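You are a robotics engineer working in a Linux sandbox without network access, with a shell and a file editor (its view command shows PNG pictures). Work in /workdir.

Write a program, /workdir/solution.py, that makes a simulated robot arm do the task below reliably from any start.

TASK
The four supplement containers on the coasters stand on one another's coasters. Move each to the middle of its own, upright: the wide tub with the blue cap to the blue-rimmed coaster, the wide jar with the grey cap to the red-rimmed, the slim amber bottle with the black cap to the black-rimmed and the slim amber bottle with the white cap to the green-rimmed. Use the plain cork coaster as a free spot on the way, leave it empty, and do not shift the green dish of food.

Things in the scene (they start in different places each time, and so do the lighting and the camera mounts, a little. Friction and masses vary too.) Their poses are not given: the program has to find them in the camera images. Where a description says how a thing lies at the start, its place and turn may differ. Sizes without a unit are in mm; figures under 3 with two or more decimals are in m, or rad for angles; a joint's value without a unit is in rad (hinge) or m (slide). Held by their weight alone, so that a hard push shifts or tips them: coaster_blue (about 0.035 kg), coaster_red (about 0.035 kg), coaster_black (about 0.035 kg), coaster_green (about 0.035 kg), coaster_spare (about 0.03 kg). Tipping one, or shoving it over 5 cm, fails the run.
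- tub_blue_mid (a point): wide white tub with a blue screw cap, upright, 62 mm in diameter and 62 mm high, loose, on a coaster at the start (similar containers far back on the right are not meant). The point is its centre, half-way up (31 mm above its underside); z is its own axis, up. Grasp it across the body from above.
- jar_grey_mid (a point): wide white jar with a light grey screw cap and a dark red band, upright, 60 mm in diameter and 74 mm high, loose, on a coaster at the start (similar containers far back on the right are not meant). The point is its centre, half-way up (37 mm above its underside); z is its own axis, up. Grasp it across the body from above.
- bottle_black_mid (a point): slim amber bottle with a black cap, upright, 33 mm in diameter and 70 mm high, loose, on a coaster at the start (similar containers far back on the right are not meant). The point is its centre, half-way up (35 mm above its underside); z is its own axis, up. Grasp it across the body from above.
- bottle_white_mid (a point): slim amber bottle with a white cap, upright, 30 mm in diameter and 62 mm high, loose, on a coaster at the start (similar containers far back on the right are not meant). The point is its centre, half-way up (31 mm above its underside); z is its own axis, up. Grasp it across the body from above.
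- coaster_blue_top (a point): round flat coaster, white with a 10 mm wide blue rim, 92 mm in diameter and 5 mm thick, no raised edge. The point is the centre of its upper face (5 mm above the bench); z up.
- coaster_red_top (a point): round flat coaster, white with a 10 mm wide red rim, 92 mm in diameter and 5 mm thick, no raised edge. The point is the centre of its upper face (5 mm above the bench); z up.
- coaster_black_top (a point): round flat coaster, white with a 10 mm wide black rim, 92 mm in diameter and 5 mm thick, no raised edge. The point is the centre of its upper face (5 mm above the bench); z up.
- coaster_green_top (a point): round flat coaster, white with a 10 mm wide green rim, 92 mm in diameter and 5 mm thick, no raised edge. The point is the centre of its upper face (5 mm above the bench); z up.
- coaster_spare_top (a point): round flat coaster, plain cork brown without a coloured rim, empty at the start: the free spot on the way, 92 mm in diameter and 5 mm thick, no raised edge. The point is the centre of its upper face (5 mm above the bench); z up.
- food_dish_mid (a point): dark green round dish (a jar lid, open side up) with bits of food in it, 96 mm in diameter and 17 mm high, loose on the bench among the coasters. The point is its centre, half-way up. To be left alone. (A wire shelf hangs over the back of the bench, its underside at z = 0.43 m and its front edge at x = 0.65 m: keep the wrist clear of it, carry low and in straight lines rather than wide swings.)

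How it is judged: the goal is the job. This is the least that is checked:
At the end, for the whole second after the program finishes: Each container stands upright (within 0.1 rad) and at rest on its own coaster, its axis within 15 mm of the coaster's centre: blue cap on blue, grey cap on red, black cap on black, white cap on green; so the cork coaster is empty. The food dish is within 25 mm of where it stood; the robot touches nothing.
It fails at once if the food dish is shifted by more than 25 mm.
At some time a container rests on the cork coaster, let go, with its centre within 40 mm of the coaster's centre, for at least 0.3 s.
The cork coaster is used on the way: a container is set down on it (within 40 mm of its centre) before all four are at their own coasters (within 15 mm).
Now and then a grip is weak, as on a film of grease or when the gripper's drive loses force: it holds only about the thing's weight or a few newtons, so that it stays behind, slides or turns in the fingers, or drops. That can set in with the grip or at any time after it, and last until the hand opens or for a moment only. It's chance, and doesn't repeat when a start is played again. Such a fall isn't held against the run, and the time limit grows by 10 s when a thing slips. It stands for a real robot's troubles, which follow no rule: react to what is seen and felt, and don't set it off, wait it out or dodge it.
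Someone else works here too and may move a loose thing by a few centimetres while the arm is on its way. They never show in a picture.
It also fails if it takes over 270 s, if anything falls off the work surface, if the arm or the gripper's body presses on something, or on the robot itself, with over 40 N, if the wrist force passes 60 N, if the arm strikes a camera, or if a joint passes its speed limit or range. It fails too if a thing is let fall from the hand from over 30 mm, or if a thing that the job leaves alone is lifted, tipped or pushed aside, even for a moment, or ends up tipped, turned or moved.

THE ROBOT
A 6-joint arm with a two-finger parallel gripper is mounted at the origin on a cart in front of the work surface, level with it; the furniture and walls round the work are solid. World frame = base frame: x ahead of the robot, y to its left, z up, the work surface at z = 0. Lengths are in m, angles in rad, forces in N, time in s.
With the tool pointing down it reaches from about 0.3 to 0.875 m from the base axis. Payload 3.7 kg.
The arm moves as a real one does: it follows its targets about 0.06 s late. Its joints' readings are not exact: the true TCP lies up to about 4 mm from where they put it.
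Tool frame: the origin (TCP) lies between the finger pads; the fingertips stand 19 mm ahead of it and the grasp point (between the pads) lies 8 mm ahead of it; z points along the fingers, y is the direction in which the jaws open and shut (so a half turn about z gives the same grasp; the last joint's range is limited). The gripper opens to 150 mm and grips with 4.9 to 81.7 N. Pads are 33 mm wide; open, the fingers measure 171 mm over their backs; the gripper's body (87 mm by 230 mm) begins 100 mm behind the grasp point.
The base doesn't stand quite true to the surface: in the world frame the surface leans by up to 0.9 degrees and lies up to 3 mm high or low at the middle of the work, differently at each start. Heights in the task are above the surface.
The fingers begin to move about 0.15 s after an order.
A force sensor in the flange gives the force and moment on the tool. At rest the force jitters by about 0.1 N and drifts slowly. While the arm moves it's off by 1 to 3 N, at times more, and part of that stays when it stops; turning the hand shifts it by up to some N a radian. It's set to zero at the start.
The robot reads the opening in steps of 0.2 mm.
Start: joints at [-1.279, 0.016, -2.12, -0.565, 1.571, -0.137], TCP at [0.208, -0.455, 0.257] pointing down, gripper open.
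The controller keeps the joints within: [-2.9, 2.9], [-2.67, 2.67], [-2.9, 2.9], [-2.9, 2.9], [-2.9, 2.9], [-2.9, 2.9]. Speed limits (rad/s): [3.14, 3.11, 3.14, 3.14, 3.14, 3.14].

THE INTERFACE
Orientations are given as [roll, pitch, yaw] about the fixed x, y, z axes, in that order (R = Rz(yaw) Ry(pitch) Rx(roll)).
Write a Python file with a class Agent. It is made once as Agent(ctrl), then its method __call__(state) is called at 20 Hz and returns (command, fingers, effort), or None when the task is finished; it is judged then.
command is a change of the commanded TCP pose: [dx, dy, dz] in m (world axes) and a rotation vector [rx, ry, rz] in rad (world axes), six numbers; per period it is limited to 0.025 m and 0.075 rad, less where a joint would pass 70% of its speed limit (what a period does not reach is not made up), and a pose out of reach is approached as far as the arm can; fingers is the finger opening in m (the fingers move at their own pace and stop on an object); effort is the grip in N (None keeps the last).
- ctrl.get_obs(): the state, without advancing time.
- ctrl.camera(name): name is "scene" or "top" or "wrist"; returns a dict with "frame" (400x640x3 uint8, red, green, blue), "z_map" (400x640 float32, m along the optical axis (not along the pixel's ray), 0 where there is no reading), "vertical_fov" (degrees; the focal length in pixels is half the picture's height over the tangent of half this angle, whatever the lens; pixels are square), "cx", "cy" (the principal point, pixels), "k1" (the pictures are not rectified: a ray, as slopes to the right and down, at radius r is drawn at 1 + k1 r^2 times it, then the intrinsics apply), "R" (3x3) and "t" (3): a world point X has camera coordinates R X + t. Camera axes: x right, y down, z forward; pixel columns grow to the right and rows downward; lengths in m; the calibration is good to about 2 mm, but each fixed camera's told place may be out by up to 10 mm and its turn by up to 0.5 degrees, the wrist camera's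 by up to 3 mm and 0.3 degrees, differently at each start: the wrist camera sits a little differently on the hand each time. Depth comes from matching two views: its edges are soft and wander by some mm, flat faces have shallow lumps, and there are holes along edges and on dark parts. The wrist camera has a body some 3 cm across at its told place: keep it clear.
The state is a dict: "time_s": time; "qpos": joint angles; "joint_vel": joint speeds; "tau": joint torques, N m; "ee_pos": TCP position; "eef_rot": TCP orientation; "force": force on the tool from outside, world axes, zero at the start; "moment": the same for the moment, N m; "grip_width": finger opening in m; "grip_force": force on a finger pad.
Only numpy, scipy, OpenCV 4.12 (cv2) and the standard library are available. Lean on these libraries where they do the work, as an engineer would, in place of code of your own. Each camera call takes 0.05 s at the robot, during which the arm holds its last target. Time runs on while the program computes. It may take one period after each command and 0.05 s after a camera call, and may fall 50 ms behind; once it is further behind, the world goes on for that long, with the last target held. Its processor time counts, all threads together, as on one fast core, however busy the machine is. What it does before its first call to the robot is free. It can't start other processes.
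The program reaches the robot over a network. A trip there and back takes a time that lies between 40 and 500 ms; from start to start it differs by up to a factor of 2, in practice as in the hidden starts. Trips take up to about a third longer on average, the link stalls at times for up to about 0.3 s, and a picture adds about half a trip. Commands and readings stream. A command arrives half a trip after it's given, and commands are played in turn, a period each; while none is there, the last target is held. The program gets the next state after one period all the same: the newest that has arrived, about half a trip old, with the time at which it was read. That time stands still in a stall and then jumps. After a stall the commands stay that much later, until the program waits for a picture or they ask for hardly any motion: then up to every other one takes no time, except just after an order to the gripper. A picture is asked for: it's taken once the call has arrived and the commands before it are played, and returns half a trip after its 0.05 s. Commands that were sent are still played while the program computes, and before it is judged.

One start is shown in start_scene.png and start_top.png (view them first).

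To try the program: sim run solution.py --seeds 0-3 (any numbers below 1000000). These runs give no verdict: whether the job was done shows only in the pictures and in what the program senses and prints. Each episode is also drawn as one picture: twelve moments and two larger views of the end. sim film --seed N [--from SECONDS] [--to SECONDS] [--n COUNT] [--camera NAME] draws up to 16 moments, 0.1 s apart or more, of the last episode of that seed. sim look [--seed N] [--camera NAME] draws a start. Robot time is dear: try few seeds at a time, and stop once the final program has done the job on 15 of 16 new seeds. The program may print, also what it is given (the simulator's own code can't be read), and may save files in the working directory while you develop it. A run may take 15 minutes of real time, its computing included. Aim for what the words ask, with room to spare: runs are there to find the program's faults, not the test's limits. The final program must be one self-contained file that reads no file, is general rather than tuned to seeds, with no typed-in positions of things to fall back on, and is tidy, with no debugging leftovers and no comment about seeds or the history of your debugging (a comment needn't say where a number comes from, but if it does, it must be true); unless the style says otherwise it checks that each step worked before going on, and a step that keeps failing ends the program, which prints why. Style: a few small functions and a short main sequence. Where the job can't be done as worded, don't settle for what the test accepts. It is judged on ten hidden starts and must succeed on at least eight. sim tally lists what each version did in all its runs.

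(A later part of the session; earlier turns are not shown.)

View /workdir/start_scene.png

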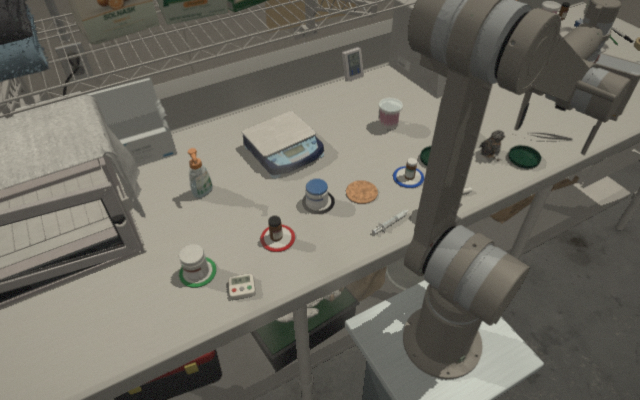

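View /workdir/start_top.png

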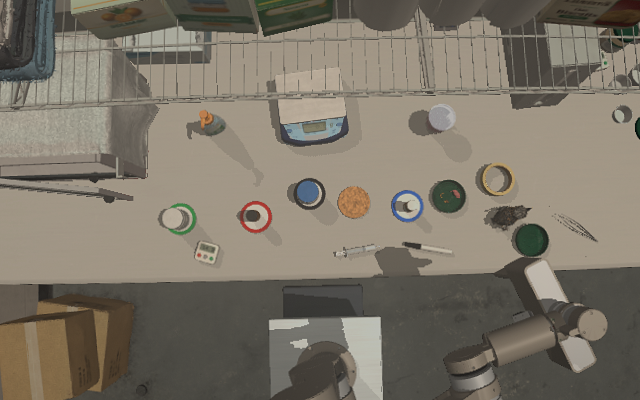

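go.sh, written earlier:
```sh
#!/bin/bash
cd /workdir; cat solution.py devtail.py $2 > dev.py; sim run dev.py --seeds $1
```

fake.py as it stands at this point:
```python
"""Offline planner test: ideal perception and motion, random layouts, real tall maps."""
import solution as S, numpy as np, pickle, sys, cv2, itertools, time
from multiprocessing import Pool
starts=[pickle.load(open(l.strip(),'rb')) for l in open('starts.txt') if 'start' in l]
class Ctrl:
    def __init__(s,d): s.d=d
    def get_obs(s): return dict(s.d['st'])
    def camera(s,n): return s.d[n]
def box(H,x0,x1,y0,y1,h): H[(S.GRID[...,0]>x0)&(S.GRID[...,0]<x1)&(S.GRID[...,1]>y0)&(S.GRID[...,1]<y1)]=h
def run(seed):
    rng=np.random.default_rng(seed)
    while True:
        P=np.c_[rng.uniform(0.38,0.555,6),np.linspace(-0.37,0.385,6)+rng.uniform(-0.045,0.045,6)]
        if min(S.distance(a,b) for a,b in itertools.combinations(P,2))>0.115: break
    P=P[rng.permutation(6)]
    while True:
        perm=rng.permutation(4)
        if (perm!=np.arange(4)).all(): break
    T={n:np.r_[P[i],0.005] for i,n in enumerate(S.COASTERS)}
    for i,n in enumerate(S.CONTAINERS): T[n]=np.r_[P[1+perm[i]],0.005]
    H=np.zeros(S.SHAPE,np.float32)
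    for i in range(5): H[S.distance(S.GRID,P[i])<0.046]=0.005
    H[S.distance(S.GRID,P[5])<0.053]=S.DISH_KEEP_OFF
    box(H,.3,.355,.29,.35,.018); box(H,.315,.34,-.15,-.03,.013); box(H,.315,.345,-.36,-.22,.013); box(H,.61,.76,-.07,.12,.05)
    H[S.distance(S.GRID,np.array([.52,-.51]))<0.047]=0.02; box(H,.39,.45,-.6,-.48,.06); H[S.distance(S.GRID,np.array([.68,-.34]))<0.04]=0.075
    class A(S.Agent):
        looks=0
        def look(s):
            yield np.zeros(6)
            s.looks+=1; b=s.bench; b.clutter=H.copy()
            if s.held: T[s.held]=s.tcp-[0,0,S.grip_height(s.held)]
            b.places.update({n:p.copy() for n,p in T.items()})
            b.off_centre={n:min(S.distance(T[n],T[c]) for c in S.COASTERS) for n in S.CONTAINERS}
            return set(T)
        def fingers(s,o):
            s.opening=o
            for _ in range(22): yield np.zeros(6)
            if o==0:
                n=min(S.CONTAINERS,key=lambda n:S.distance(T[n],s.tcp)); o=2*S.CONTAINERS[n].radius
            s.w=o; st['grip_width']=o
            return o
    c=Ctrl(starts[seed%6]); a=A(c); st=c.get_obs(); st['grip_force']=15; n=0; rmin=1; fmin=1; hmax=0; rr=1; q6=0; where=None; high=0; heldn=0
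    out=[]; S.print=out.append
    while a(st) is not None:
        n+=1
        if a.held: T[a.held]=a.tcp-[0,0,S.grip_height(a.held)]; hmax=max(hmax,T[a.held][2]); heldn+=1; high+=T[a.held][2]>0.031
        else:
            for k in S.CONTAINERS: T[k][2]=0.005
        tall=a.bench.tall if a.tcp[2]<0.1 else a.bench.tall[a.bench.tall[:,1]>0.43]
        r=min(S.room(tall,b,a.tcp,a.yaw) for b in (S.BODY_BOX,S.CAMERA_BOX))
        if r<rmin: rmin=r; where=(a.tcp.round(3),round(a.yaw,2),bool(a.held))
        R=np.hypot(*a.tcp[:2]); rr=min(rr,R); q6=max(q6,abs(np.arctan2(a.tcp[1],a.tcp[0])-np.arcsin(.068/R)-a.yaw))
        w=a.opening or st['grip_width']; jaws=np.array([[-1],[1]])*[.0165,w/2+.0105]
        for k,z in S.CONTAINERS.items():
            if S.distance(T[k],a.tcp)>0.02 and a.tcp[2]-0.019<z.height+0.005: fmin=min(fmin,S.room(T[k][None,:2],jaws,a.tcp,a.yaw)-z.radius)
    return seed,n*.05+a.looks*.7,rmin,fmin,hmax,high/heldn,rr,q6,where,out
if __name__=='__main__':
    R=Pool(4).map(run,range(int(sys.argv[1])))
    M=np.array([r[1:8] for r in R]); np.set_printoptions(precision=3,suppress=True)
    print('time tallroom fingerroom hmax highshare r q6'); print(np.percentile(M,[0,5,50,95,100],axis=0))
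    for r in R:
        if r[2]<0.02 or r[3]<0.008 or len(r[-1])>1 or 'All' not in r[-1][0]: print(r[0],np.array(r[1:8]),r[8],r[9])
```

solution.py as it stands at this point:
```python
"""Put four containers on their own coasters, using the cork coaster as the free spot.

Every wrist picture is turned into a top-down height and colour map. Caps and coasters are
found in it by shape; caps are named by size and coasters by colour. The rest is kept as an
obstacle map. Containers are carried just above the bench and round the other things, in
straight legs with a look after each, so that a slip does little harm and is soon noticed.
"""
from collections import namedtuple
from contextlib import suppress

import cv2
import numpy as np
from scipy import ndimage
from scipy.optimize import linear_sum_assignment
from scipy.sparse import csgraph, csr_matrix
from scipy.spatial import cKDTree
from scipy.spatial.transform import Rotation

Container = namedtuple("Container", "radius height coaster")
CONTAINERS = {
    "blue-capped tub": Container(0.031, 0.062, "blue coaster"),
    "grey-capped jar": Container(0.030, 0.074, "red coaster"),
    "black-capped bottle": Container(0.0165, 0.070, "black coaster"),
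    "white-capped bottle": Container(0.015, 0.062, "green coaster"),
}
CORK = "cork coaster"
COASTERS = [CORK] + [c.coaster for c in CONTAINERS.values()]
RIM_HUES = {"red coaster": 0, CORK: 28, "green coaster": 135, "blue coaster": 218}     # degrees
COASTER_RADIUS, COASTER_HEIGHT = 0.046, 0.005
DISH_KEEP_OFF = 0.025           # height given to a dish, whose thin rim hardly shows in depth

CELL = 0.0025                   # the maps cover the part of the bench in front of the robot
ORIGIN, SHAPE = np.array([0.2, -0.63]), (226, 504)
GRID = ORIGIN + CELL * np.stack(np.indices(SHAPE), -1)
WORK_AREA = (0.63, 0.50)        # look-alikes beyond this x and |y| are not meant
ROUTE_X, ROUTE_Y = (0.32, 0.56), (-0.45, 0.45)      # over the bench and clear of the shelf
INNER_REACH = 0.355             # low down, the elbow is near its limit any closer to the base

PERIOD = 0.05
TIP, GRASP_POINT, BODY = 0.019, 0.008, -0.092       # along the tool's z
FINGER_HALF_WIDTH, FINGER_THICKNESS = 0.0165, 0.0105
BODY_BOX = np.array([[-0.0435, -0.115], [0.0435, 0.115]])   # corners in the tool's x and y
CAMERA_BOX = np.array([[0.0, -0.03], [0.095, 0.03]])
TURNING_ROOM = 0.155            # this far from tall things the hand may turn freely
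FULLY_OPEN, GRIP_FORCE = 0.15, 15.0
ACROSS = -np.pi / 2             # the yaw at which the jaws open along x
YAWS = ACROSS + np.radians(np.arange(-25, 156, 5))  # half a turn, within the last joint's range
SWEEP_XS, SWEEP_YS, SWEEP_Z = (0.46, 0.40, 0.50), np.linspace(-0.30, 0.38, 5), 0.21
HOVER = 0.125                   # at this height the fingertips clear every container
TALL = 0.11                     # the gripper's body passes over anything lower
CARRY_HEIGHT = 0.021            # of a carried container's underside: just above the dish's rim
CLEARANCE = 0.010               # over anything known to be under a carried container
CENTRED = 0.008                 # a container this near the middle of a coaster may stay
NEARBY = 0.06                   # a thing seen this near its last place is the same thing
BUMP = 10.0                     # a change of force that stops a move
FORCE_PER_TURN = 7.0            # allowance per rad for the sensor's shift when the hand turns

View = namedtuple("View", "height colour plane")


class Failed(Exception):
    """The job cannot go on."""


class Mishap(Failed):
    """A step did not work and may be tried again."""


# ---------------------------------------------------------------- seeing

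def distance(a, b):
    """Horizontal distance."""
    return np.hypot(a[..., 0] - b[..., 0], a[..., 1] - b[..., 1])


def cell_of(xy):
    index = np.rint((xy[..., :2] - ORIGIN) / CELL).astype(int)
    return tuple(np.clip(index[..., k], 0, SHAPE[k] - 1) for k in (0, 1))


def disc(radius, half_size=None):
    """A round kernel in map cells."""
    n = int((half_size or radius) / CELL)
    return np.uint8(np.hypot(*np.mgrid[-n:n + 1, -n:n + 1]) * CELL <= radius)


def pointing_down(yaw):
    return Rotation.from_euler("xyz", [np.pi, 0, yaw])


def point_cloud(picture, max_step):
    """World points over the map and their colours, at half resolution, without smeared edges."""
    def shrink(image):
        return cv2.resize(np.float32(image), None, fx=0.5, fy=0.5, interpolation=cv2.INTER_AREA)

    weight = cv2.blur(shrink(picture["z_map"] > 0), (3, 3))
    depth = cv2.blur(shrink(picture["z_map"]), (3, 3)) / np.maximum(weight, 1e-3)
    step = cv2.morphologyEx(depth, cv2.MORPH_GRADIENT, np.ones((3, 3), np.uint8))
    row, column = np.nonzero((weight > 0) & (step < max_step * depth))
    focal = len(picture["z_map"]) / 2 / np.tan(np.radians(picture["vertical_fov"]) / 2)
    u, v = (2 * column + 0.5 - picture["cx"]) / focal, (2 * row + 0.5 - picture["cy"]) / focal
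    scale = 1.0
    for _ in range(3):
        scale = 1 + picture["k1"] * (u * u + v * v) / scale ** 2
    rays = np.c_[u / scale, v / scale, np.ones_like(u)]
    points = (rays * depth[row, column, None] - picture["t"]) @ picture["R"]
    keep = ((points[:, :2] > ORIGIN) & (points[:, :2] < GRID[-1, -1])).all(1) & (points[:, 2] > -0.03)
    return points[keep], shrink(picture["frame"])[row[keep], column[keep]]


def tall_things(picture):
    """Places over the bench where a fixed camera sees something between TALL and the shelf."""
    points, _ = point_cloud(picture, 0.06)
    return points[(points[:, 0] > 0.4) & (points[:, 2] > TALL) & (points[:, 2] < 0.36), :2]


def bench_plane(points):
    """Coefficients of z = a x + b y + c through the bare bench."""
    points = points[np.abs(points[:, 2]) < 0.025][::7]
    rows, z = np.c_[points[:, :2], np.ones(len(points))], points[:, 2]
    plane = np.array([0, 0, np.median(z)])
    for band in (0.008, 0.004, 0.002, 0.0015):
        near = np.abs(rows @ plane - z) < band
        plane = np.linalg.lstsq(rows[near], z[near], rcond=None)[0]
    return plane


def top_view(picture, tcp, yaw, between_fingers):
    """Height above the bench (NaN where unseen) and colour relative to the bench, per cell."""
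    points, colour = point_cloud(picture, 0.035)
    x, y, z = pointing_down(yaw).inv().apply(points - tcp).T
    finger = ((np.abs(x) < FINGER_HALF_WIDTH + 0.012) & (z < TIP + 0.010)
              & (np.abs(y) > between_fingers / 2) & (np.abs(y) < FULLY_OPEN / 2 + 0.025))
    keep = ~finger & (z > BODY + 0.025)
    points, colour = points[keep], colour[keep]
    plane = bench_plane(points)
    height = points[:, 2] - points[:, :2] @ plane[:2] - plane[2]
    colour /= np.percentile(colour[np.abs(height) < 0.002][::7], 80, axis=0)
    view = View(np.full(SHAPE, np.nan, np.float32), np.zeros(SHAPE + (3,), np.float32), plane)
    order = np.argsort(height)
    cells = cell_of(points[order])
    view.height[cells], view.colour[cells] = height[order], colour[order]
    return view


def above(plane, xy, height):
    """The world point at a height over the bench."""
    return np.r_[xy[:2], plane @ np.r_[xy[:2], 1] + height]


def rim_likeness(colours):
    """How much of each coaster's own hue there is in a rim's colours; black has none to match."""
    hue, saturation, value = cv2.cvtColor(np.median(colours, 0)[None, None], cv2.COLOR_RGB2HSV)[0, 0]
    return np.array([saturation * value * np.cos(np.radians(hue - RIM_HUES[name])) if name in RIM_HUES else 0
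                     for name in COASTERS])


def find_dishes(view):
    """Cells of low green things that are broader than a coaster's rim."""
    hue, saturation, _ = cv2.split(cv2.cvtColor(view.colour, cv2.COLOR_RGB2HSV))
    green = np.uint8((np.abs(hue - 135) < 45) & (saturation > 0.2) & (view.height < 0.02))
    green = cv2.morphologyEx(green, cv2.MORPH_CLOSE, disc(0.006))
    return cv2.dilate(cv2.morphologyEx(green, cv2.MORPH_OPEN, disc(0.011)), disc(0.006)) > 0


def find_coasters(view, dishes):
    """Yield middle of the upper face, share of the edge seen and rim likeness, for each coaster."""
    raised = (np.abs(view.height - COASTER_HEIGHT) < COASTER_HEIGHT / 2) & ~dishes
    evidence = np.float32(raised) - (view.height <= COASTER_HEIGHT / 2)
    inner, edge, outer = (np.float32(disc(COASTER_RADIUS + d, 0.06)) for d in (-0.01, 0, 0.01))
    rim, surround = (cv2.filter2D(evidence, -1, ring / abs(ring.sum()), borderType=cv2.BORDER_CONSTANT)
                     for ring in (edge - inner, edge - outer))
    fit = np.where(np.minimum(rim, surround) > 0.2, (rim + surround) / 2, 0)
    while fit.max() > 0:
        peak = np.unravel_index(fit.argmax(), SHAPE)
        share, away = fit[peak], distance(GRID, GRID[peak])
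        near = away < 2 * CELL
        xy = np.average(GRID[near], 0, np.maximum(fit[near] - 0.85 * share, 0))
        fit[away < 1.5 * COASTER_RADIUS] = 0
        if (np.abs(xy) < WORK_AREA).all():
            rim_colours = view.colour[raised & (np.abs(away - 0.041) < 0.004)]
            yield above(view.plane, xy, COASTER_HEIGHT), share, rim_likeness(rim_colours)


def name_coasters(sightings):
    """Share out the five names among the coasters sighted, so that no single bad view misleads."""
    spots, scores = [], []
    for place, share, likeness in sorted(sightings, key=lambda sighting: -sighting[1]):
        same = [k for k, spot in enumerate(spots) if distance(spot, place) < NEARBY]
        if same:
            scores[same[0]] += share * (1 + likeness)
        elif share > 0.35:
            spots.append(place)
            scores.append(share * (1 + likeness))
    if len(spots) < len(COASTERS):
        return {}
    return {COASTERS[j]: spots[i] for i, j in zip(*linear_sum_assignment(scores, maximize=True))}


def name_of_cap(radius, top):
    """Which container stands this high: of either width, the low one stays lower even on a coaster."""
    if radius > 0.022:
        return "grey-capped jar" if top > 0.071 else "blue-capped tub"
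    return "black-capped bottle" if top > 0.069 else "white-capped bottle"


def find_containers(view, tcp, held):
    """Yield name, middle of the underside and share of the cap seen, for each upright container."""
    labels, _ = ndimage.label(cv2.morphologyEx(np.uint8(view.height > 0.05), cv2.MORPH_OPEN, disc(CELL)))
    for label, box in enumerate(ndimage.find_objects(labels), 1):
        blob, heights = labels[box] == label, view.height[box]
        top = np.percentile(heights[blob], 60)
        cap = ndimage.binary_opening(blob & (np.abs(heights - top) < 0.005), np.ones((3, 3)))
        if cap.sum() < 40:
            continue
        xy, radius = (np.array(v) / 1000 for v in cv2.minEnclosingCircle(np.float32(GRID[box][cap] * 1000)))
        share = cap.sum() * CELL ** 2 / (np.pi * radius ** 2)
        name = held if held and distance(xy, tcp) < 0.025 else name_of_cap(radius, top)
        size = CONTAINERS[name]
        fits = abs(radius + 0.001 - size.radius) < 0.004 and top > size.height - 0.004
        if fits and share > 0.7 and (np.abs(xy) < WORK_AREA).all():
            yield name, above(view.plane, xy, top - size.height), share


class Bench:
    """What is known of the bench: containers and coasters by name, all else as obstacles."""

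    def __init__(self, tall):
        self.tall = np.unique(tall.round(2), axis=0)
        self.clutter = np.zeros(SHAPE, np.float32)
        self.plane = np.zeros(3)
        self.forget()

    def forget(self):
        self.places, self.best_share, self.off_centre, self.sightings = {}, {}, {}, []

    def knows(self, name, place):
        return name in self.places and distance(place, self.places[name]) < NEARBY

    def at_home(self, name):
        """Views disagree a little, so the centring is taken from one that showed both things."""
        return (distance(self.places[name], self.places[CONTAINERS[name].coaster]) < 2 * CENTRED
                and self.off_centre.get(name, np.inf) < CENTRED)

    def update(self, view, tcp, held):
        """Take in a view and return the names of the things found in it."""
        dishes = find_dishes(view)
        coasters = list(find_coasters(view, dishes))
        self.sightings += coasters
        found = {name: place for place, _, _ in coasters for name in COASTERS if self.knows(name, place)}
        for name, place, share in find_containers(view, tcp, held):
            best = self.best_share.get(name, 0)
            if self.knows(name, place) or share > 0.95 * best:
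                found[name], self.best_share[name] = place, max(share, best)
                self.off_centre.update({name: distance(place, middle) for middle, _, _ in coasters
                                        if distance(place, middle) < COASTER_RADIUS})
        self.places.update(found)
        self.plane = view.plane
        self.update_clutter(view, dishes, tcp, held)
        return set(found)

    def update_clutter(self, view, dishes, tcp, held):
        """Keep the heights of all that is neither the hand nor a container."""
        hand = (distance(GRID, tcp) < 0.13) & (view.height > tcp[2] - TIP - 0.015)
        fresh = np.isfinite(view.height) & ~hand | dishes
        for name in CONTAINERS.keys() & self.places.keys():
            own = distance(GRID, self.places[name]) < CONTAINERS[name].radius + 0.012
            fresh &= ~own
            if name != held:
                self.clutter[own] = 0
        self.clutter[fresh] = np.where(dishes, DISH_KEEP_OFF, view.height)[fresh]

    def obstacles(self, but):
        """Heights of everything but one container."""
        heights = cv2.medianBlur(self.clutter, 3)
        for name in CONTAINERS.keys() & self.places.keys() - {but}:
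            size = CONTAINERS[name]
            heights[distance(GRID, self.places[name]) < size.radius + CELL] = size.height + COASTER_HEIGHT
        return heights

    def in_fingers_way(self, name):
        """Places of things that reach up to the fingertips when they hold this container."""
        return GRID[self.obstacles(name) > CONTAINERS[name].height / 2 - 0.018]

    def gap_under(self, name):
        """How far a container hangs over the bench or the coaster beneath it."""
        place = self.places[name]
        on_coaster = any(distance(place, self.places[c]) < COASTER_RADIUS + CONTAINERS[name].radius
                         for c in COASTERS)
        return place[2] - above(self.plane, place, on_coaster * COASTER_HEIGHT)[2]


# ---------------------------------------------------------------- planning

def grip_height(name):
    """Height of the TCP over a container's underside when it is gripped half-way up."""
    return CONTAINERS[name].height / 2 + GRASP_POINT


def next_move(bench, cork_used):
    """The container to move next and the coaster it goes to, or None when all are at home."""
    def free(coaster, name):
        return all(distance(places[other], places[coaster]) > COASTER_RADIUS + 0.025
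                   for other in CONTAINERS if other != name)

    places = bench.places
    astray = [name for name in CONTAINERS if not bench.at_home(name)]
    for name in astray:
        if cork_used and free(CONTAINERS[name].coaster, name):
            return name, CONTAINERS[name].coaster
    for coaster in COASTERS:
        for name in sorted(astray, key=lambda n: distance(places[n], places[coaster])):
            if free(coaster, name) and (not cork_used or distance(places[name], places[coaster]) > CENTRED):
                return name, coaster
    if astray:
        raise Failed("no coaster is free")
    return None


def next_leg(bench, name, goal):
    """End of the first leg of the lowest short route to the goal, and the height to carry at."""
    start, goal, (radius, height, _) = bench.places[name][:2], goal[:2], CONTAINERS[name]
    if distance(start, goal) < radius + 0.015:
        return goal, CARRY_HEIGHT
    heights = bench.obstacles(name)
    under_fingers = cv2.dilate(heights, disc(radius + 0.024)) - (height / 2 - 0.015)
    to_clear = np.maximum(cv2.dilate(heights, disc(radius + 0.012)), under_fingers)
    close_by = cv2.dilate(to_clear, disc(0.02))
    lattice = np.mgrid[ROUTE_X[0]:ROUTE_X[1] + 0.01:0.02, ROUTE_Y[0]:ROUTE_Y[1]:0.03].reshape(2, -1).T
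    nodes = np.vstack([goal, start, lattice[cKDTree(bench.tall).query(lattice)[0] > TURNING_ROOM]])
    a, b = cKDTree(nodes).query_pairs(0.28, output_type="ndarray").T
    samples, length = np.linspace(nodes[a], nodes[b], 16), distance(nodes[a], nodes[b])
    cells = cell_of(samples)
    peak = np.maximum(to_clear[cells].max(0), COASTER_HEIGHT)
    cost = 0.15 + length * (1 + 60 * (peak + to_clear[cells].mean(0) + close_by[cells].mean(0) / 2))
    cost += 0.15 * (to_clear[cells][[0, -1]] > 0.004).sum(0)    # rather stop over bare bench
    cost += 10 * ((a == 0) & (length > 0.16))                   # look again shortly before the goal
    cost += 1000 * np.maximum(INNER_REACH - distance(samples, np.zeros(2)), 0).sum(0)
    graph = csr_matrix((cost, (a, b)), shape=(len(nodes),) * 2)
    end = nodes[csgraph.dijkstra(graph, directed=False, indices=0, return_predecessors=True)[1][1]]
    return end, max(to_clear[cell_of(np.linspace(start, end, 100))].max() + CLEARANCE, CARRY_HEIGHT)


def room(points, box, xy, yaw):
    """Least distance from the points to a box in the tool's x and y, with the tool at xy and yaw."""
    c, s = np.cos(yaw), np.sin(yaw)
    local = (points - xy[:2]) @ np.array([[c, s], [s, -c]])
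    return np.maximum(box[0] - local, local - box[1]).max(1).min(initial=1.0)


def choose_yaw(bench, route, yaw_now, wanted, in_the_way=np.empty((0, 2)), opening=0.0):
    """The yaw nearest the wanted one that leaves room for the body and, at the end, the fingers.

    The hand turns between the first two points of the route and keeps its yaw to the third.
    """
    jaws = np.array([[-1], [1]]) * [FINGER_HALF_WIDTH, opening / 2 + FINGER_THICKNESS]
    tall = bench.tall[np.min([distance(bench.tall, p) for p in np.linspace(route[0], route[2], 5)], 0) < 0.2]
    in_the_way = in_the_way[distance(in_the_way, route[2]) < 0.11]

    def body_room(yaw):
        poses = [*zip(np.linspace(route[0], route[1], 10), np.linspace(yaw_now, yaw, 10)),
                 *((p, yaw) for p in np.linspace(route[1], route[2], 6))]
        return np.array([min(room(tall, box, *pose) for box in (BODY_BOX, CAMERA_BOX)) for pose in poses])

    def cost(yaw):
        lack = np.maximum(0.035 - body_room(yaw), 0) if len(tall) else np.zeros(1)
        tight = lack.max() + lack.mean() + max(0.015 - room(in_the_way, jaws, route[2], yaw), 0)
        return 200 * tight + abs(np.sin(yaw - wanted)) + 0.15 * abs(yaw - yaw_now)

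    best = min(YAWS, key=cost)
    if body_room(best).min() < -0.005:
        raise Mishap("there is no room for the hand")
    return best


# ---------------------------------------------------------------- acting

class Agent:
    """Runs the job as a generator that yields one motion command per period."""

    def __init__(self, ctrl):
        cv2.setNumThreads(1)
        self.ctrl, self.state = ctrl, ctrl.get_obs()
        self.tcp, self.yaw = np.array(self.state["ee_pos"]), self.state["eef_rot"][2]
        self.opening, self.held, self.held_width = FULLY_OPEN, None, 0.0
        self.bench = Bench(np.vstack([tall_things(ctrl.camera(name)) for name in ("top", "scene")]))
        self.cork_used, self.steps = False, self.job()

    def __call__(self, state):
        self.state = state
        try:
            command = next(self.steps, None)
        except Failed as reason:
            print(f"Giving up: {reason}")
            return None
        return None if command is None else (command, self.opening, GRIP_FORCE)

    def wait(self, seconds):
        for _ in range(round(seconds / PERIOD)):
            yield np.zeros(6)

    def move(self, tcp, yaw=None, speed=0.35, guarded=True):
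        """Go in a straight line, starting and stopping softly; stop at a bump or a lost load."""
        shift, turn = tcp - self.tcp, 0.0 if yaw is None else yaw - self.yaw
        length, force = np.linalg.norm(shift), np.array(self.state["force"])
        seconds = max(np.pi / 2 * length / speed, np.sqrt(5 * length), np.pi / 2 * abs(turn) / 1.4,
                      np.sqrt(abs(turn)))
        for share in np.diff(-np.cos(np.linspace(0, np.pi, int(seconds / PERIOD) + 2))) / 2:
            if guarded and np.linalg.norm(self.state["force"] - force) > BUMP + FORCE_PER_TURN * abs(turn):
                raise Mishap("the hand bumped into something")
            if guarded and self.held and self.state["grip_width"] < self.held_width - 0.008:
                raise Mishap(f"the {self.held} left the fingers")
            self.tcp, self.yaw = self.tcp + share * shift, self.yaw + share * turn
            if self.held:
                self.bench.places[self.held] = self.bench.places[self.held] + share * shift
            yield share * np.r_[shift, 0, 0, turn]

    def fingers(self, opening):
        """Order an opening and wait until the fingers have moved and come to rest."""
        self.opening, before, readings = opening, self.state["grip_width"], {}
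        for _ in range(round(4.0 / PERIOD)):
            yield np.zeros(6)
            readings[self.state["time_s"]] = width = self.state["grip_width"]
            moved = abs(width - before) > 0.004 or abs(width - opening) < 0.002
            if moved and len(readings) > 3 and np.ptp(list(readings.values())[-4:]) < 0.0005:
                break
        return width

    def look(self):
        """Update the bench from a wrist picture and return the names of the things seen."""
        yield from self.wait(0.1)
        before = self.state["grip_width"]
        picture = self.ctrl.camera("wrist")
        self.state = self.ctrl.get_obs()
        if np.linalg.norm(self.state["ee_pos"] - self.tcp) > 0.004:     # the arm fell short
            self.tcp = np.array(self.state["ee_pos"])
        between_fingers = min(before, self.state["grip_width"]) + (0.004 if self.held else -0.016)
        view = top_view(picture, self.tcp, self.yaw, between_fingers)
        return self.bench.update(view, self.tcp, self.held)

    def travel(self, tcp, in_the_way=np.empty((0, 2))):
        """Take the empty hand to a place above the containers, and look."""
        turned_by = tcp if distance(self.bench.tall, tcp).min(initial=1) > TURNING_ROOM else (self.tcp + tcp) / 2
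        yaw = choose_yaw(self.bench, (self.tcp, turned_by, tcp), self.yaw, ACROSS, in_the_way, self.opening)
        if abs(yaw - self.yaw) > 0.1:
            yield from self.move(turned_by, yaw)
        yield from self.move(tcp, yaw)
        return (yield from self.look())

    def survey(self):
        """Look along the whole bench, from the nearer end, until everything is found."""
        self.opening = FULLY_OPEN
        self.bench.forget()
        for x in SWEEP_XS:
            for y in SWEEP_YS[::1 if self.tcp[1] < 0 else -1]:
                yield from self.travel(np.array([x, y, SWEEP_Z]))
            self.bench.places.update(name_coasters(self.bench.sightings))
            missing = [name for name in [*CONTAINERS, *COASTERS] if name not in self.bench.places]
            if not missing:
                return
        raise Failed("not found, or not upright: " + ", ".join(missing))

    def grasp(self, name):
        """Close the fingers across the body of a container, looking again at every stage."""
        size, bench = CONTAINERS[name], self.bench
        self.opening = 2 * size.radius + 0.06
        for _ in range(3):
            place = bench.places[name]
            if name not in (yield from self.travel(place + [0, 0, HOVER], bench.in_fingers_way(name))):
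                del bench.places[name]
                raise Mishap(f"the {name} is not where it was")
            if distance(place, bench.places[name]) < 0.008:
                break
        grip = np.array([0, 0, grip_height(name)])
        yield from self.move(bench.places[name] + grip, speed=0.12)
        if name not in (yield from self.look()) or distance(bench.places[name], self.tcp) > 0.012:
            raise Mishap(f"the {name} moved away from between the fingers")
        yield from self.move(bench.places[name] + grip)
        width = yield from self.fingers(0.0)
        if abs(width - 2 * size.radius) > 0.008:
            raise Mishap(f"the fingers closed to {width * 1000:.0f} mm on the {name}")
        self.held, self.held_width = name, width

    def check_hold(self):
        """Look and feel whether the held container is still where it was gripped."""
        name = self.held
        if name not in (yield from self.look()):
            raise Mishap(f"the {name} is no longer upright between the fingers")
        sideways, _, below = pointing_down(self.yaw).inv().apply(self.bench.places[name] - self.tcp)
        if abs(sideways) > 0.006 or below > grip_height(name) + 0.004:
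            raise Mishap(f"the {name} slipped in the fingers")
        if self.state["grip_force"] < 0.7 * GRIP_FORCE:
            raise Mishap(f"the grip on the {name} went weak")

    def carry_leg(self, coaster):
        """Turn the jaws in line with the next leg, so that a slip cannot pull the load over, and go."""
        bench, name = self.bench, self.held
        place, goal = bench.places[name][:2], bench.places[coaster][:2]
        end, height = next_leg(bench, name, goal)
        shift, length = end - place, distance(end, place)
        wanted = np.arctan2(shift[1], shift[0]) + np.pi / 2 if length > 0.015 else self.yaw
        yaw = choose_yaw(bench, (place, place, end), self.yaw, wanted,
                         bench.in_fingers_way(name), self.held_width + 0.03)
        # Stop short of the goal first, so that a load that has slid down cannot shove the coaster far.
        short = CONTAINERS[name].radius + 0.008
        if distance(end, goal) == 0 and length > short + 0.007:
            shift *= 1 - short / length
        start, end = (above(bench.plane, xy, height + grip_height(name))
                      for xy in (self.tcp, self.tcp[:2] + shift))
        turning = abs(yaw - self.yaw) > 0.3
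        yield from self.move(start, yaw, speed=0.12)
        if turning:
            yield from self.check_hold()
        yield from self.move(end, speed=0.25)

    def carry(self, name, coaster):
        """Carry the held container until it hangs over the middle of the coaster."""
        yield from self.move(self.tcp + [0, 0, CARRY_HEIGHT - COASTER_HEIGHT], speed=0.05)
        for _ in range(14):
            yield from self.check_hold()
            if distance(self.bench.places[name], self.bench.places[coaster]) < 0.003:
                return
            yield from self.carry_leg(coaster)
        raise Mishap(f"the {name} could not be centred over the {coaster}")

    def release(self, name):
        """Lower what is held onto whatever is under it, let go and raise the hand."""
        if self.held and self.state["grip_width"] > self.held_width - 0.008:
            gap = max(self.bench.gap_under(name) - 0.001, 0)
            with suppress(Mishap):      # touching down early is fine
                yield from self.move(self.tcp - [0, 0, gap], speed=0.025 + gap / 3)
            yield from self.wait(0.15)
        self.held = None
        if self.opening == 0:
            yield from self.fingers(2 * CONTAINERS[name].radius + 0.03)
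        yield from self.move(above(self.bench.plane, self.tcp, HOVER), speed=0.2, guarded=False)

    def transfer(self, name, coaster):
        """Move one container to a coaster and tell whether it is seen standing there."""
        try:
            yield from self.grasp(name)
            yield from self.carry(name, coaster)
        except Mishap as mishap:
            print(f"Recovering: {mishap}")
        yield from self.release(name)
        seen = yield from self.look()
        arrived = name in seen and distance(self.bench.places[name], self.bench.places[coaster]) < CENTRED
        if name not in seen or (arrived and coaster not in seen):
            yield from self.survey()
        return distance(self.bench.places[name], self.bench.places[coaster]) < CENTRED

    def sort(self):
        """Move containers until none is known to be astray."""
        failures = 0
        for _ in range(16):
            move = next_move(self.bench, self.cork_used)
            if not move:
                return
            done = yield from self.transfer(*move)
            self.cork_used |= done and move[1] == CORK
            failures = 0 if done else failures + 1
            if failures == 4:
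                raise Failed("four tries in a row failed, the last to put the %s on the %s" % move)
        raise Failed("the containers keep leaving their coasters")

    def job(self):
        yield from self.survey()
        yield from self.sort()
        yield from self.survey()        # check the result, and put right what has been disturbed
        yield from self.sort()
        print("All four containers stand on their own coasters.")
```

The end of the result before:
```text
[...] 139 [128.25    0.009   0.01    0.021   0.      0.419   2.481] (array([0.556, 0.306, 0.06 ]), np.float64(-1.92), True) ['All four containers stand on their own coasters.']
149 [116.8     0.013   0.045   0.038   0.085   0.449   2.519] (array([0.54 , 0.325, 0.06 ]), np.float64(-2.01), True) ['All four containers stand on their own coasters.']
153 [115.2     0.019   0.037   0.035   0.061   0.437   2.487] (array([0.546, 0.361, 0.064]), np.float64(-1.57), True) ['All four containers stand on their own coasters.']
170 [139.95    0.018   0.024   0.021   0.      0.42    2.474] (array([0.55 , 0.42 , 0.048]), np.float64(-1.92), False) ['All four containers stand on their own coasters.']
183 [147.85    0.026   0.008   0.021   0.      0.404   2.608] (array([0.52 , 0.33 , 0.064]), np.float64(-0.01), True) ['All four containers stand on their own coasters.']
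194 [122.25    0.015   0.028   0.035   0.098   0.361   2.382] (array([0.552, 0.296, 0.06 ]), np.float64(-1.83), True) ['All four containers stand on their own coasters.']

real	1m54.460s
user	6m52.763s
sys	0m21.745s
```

```bash
cd /workdir; python3 - <<'E'
s=open('solution.py').read()
def rep(a,b):
    global s
    assert s.count(a)==1,a
    s=s.replace(a,b)
rep("""        lack = np.maximum(0.035 - body_room(yaw), 0) if len(tall) else np.zeros(1)
        tight = lack.max() + lack.mean() + max(0.015 - room(in_the_way, jaws, route[2], yaw), 0)
        return 200 * tight +""","""        body = np.maximum(1 - body_room(yaw) / 0.04, 0) ** 2 if len(tall) else np.zeros(1)
        fingers = max(1 - room(in_the_way, jaws, route[2], yaw) / 0.018, 0) ** 2
        return 15 * (body.max() + body.mean() + fingers) +""")
rep("""    nodes = np.vstack([goal, start, lattice[cKDTree(bench.tall).query(lattice)[0] > TURNING_ROOM]])
""","""    nodes = np.vstack([goal, start, lattice[bench.free_to_turn(lattice)]])
""")
rep("""    cost += 1000 *""","""    cost += 10 * ~(bench.free_to_turn(nodes)[a] | bench.free_to_turn(nodes)[b])
    cost += 1000 *""")
rep("tcp if distance(self.bench.tall, tcp).min(initial=1) > TURNING_ROOM else","tcp if self.bench.free_to_turn(tcp[:2]) else")
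rep("""    def in_fingers_way(""","""    def free_to_turn(self, xy):
        return cKDTree(self.tall).query(xy)[0] > TURNING_ROOM

    def in_fingers_way(""")
open('solution.py','w').write(s)
E
python3 fake.py 200; ./go.sh 2000,2002
```

```text
time tallroom fingerroom hmax highshare r q6
[[105.25   -0.006   0.003   0.021   0.      0.355   2.147]
 [109.798   0.018   0.01    0.021   0.      0.356   2.147]
 [124.6     0.035   0.027   0.021   0.      0.387   2.384]
 [155.067   0.046   0.045   0.057   0.086   0.423   2.683]
 [168.95    0.056   0.06    0.077   0.164   0.449   2.722]]
10 [143.7     0.038   0.007   0.055   0.164   0.41    2.625] (array([0.407, 0.356, 0.125]), np.float64(0.05), False) ['All four containers stand on their own coasters.']
12 [154.7     0.014   0.003   0.035   0.033   0.358   2.479] (array([0.552, 0.294, 0.066]), np.float64(-1.83), True) ['All four containers stand on their own coasters.']
19 [107.8     0.037   0.004   0.021   0.      0.436   2.456] (array([0.523, 0.295, 0.066]), np.float64(-1.92), True) ['All four containers stand on their own coasters.']
25 [122.75   -0.006   0.026   0.021   0.      0.368   2.243] (array([0.518, 0.39 , 0.06 ]), np.float64(-0.59), True) ['All four containers stand on their own coasters.']
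42 [148.9     0.011   0.022   0.035   0.101   0.39    2.477] (array([0.556, 0.296, 0.064]), np.float64(-1.83), True) ['All four containers stand on their own coasters.']
52 [150.45    0.018   0.024   0.035   0.061   0.38    2.322] (array([0.557, 0.234, 0.06 ]), np.float64(-1.57), True) ['All four containers stand on their own coasters.']
61 [126.1     0.018   0.036   0.021   0.      0.423   2.556] (array([0.544, 0.3  , 0.064]), np.float64(-1.92), True) ['All four containers stand on their own coasters.']
82 [125.85    0.027   0.003   0.035   0.056   0.449   2.234] (array([0.54, 0.24, 0.06]), np.float64(-0.79), True) ['All four containers stand on their own coasters.']
86 [161.85    0.036   0.005   0.035   0.024   0.358   2.568] (array([0.52, 0.3 , 0.06]), np.float64(-1.03), True) ['All four containers stand on their own coasters.']
89 [149.95    0.01    0.033   0.035   0.098   0.382   2.49 ] (array([0.547, 0.321, 0.078]), np.float64(-1.92), True) ['All four containers stand on their own coasters.']
113 [117.45    0.003   0.043   0.035   0.05    0.388   2.545] (array([0.556, 0.334, 0.06 ]), np.float64(-2.01), True) ['All four containers stand on their own coasters.']
117 [112.45    0.02    0.019   0.055   0.066   0.388   2.511] (array([0.515, 0.428, 0.044]), np.float64(-1.92), False) ['All four containers stand on their own coasters.']
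132 [136.35    0.033   0.004   0.028   0.      0.357   2.672] (array([0.416, 0.38 , 0.125]), np.float64(0.01), False) ['All four containers stand on their own coasters.']
135 [114.2     0.029   0.005   0.021   0.      0.422   2.147] (array([0.52, 0.33, 0.06]), np.float64(0.39), True) ['All four containers stand on their own coasters.']
139 [127.05    0.011   0.01    0.021   0.      0.419   2.393] (array([0.557, 0.283, 0.06 ]), np.float64(-1.75), True) ['All four containers stand on their own coasters.']
149 [116.8     0.013   0.045   0.038   0.085   0.449   2.519] (array([0.54 , 0.325, 0.06 ]), np.float64(-2.01), True) ['All four containers stand on their own coasters.']
152 [120.05   -0.002   0.021   0.021   0.      0.407   2.147] (array([0.491, 0.381, 0.06 ]), np.float64(-0.77), True) ['All four containers stand on their own coasters.']
153 [115.2     0.019   0.037   0.035   0.061   0.437   2.487] (array([0.546, 0.361, 0.064]), np.float64(-1.57), True) ['All four containers stand on their own coasters.']
170 [139.15    0.02    0.025   0.021   0.      0.42    2.387] (array([0.55 , 0.42 , 0.048]), np.float64(-1.75), False) ['All four containers stand on their own coasters.']
183 [147.8     0.026   0.008   0.021   0.      0.404   2.608] (array([0.52 , 0.33 , 0.064]), np.float64(-0.01), True) ['All four containers stand on their own coasters.']
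194 [122.2     0.015   0.028   0.035   0.098   0.361   2.382] (array([0.552, 0.296, 0.06 ]), np.float64(-1.83), True) ['All four containers stand on their own coasters.']
seed 2000: ran (129.32 s, 2.48 s of it while the program computed)
  peaks (forces smoothed over 0.04 s; joint_speed as a share of its limit): {'wrist_N': 3.35, 'joint_speed': 0.6}
  printed:
    d/run_23353623
    11-30 blue-capped tub -> cork coaster: True, 1.0 mm, looks 5-11
    30-49 white-capped bottle -> green coaster: True, 0.3 mm, looks 12-19
    49-70 grey-capped jar -> red coaster: True, 1.5 mm, looks 20-28
    70-88 black-capped bottle -> black coaster: True, 1.8 mm, looks 29-36
    88-117 blue-capped tub -> blue coaster: True, 1.1 mm, looks 37-48
    All four containers stand on their own coasters.
    end {'blue-': 1.0, 'grey-': 1.1, 'black': 2.5, 'white': 1.6} looks 54
seed 2002: ran (157.03 s, 3.04 s of it while the program computed)
  peaks (forces smoothed over 0.04 s; joint_speed as a share of its limit): {'wrist_N': 3.47, 'joint_speed': 0.52}
  printed:
    d/run_23353622
    10-30 blue-capped tub -> cork coaster: True, 1.5 mm, looks 5-14
    30-50 white-capped bottle -> green coaster: True, 2.1 mm, looks 15-23
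    50-74 blue-capped tub -> blue coaster: True, 0.5 mm, looks 24-33
    74-95 black-capped bottle -> cork coaster: True, 0.9 mm, looks 34-43
    95-120 grey-capped jar -> red coaster: True, 2.0 mm, looks 44-54
    120-145 black-capped bottle -> black coaster: True, 0.5 mm, looks 55-65
    All four containers stand on their own coasters.
    end {'blue-': 4.7, 'grey-': 3.3, 'black': 1.8, 'white': 1.4} looks 71
seed 2000 drawn, picture: /workdir/pics/film_48_2000.png
seed 2002 drawn, picture: /workdir/pics/film_48_2002.png
2 run
```

```bash
cd /workdir; cat > trace.py <<'E'
import fake, solution as S, numpy as np, sys
np.set_printoptions(precision=3,suppress=True)
f=S.choose_yaw
def spy(bench,route,yaw_now,wanted,way=np.empty((0,2)),opening=0.):
    y=f(bench,route,yaw_now,wanted,way,opening)
    jaws=np.array([[-1],[1]])*[.0165,opening/2+.0105]
    b=S.room(bench.tall,S.BODY_BOX,route[2],y); g=S.room(way,jaws,route[2],y)
    if b<0.02 or g<0.01:
        print(route[0][:2],route[2][:2],'now %.2f wanted %.2f chose %.2f open %.3f body %.3f fingers %.3f'%(yaw_now,wanted,y,opening,b,g), 'free',bench.free_to_turn(route[0][:2]))
        print('    ',' '.join('%.1f:%d/%d'%(k,1000*S.room(bench.tall,S.BODY_BOX,route[2],k),1000*S.room(way,jaws,route[2],k)) for k in S.YAWS[::3]))
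    return y
S.choose_yaw=spy
for s in map(int,sys.argv[1:]): print(s); fake.run(s)
E
python3 trace.py 25 152 113 82 12 132
```

```text
25
[0.518 0.39 ] [0.38 0.3 ] now -1.66 wanted -0.99 chose -0.17 open 0.060 body 0.111 fingers 0.009 free False
     -2.0:157/-11 -1.7:171/-12 -1.5:119/-13 -1.2:102/-12 -1.0:93/-7 -0.7:117/0 -0.4:126/5 -0.2:111/9 0.1:94/6 0.3:125/0 0.6:164/-6 0.9:163/-9 1.1:157/-11
152
113
82
12
132
```

```bash
cd /workdir; python3 - <<'E'
s=open('solution.py').read()
def rep(a,b):
    global s
    assert s.count(a)==1,a
    s=s.replace(a,b)
rep("""        yaw = choose_yaw(bench, (place, place, end), self.yaw, wanted,
                         bench.in_fingers_way(name), self.held_width + 0.03)
""","""        arriving = distance(end, goal) == 0
        yaw = choose_yaw(bench, (place, place, end), self.yaw, wanted,
                         bench.in_fingers_way(name) if arriving else NOTHING, self.held_width + 0.03)
""")
rep("if distance(end, goal) == 0 and length","if arriving and length")
rep("wanted, in_the_way=np.empty((0, 2)), opening=0.0):","wanted, in_the_way, opening):")
rep("in_the_way=np.empty((0, 2))):","in_the_way=NOTHING):")
rep("View = namedtuple","NOTHING = np.empty((0, 2))\nView = namedtuple")
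rep("fingers = max(1 - room(in_the_way, jaws, route[2], yaw) / 0.018, 0) ** 2","fingers = np.clip(1 - room(in_the_way, jaws, route[2], yaw) / 0.018, 0, 1) ** 2")
open('solution.py','w').write(s)
s=open('fake.py').read()
rep("fmin=min(fmin,S.room(T[k][None,:2],jaws,a.tcp,a.yaw)-z.radius)","""
                l=S.pointing_down(a.yaw).inv().apply(T[k]-a.tcp)[:2]; g=np.linalg.norm(np.maximum(np.abs(l)-jaws[1],0))-z.radius
                if g<fmin: fmin=g; fw=(a.tcp.round(3),round(a.yaw,2),a.held,k,l.round(3),w)""")
rep("q6,where,out","q6,(where,fw),out")
rep("r[2]<0.02 or","r[2]<0.012 or")
open('fake.py','w').write(s)
E
python3 fake.py 400
```

```text
time tallroom fingerroom hmax highshare r q6
[[105.25    0.003   0.012   0.021   0.      0.355   2.147]
 [109.895   0.02    0.025   0.021   0.      0.357   2.147]
 [125.275   0.036   0.038   0.021   0.      0.387   2.417]
 [154.17    0.046   0.054   0.061   0.103   0.423   2.678]
 [169.3     0.056   0.08    0.089   0.253   0.451   2.722]]
42 [149.3     0.011   0.026   0.035   0.094   0.39    2.477] ((array([0.556, 0.296, 0.064]), np.float64(-1.83), True), (array([0.56 , 0.099, 0.064]), np.float64(-0.0), 'black-capped bottle', 'white-capped bottle', array([-0.058,  0.02 ]), 0.033)) ['All four containers stand on their own coasters.']
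89 [149.1     0.009   0.035   0.035   0.094   0.382   2.49 ] ((array([0.548, 0.309, 0.078]), np.float64(-1.83), True), (array([ 0.446, -0.257,  0.06 ]), np.float64(0.35), 'white-capped bottle', 'blue-capped tub', array([ 0.083, -0.026]), 0.03)) ['All four containers stand on their own coasters.']
113 [117.45    0.003   0.06    0.035   0.05    0.388   2.545] ((array([0.556, 0.334, 0.06 ]), np.float64(-2.01), True), (array([ 0.424, -0.35 ,  0.06 ]), np.float64(-0.96), 'blue-capped tub', 'black-capped bottle', array([-0.093, -0.043]), 0.062)) ['All four containers stand on their own coasters.']
139 [127.5     0.009   0.019   0.021   0.      0.419   2.481] ((array([0.556, 0.306, 0.06 ]), np.float64(-1.92), True), (array([0.56, 0.21, 0.06]), np.float64(-1.05), 'white-capped bottle', 'black-capped bottle', array([-0.037,  0.054]), 0.03)) ['All four containers stand on their own coasters.']
357 [164.      0.011   0.027   0.028   0.      0.378   2.477] ((array([0.546, 0.298, 0.06 ]), np.float64(-1.83), True), (array([0.37 , 0.285, 0.071]), np.float64(-0.61), 'black-capped bottle', 'grey-capped jar', array([ 0.074, -0.026]), 0.033)) ['All four containers stand on their own coasters.']
```

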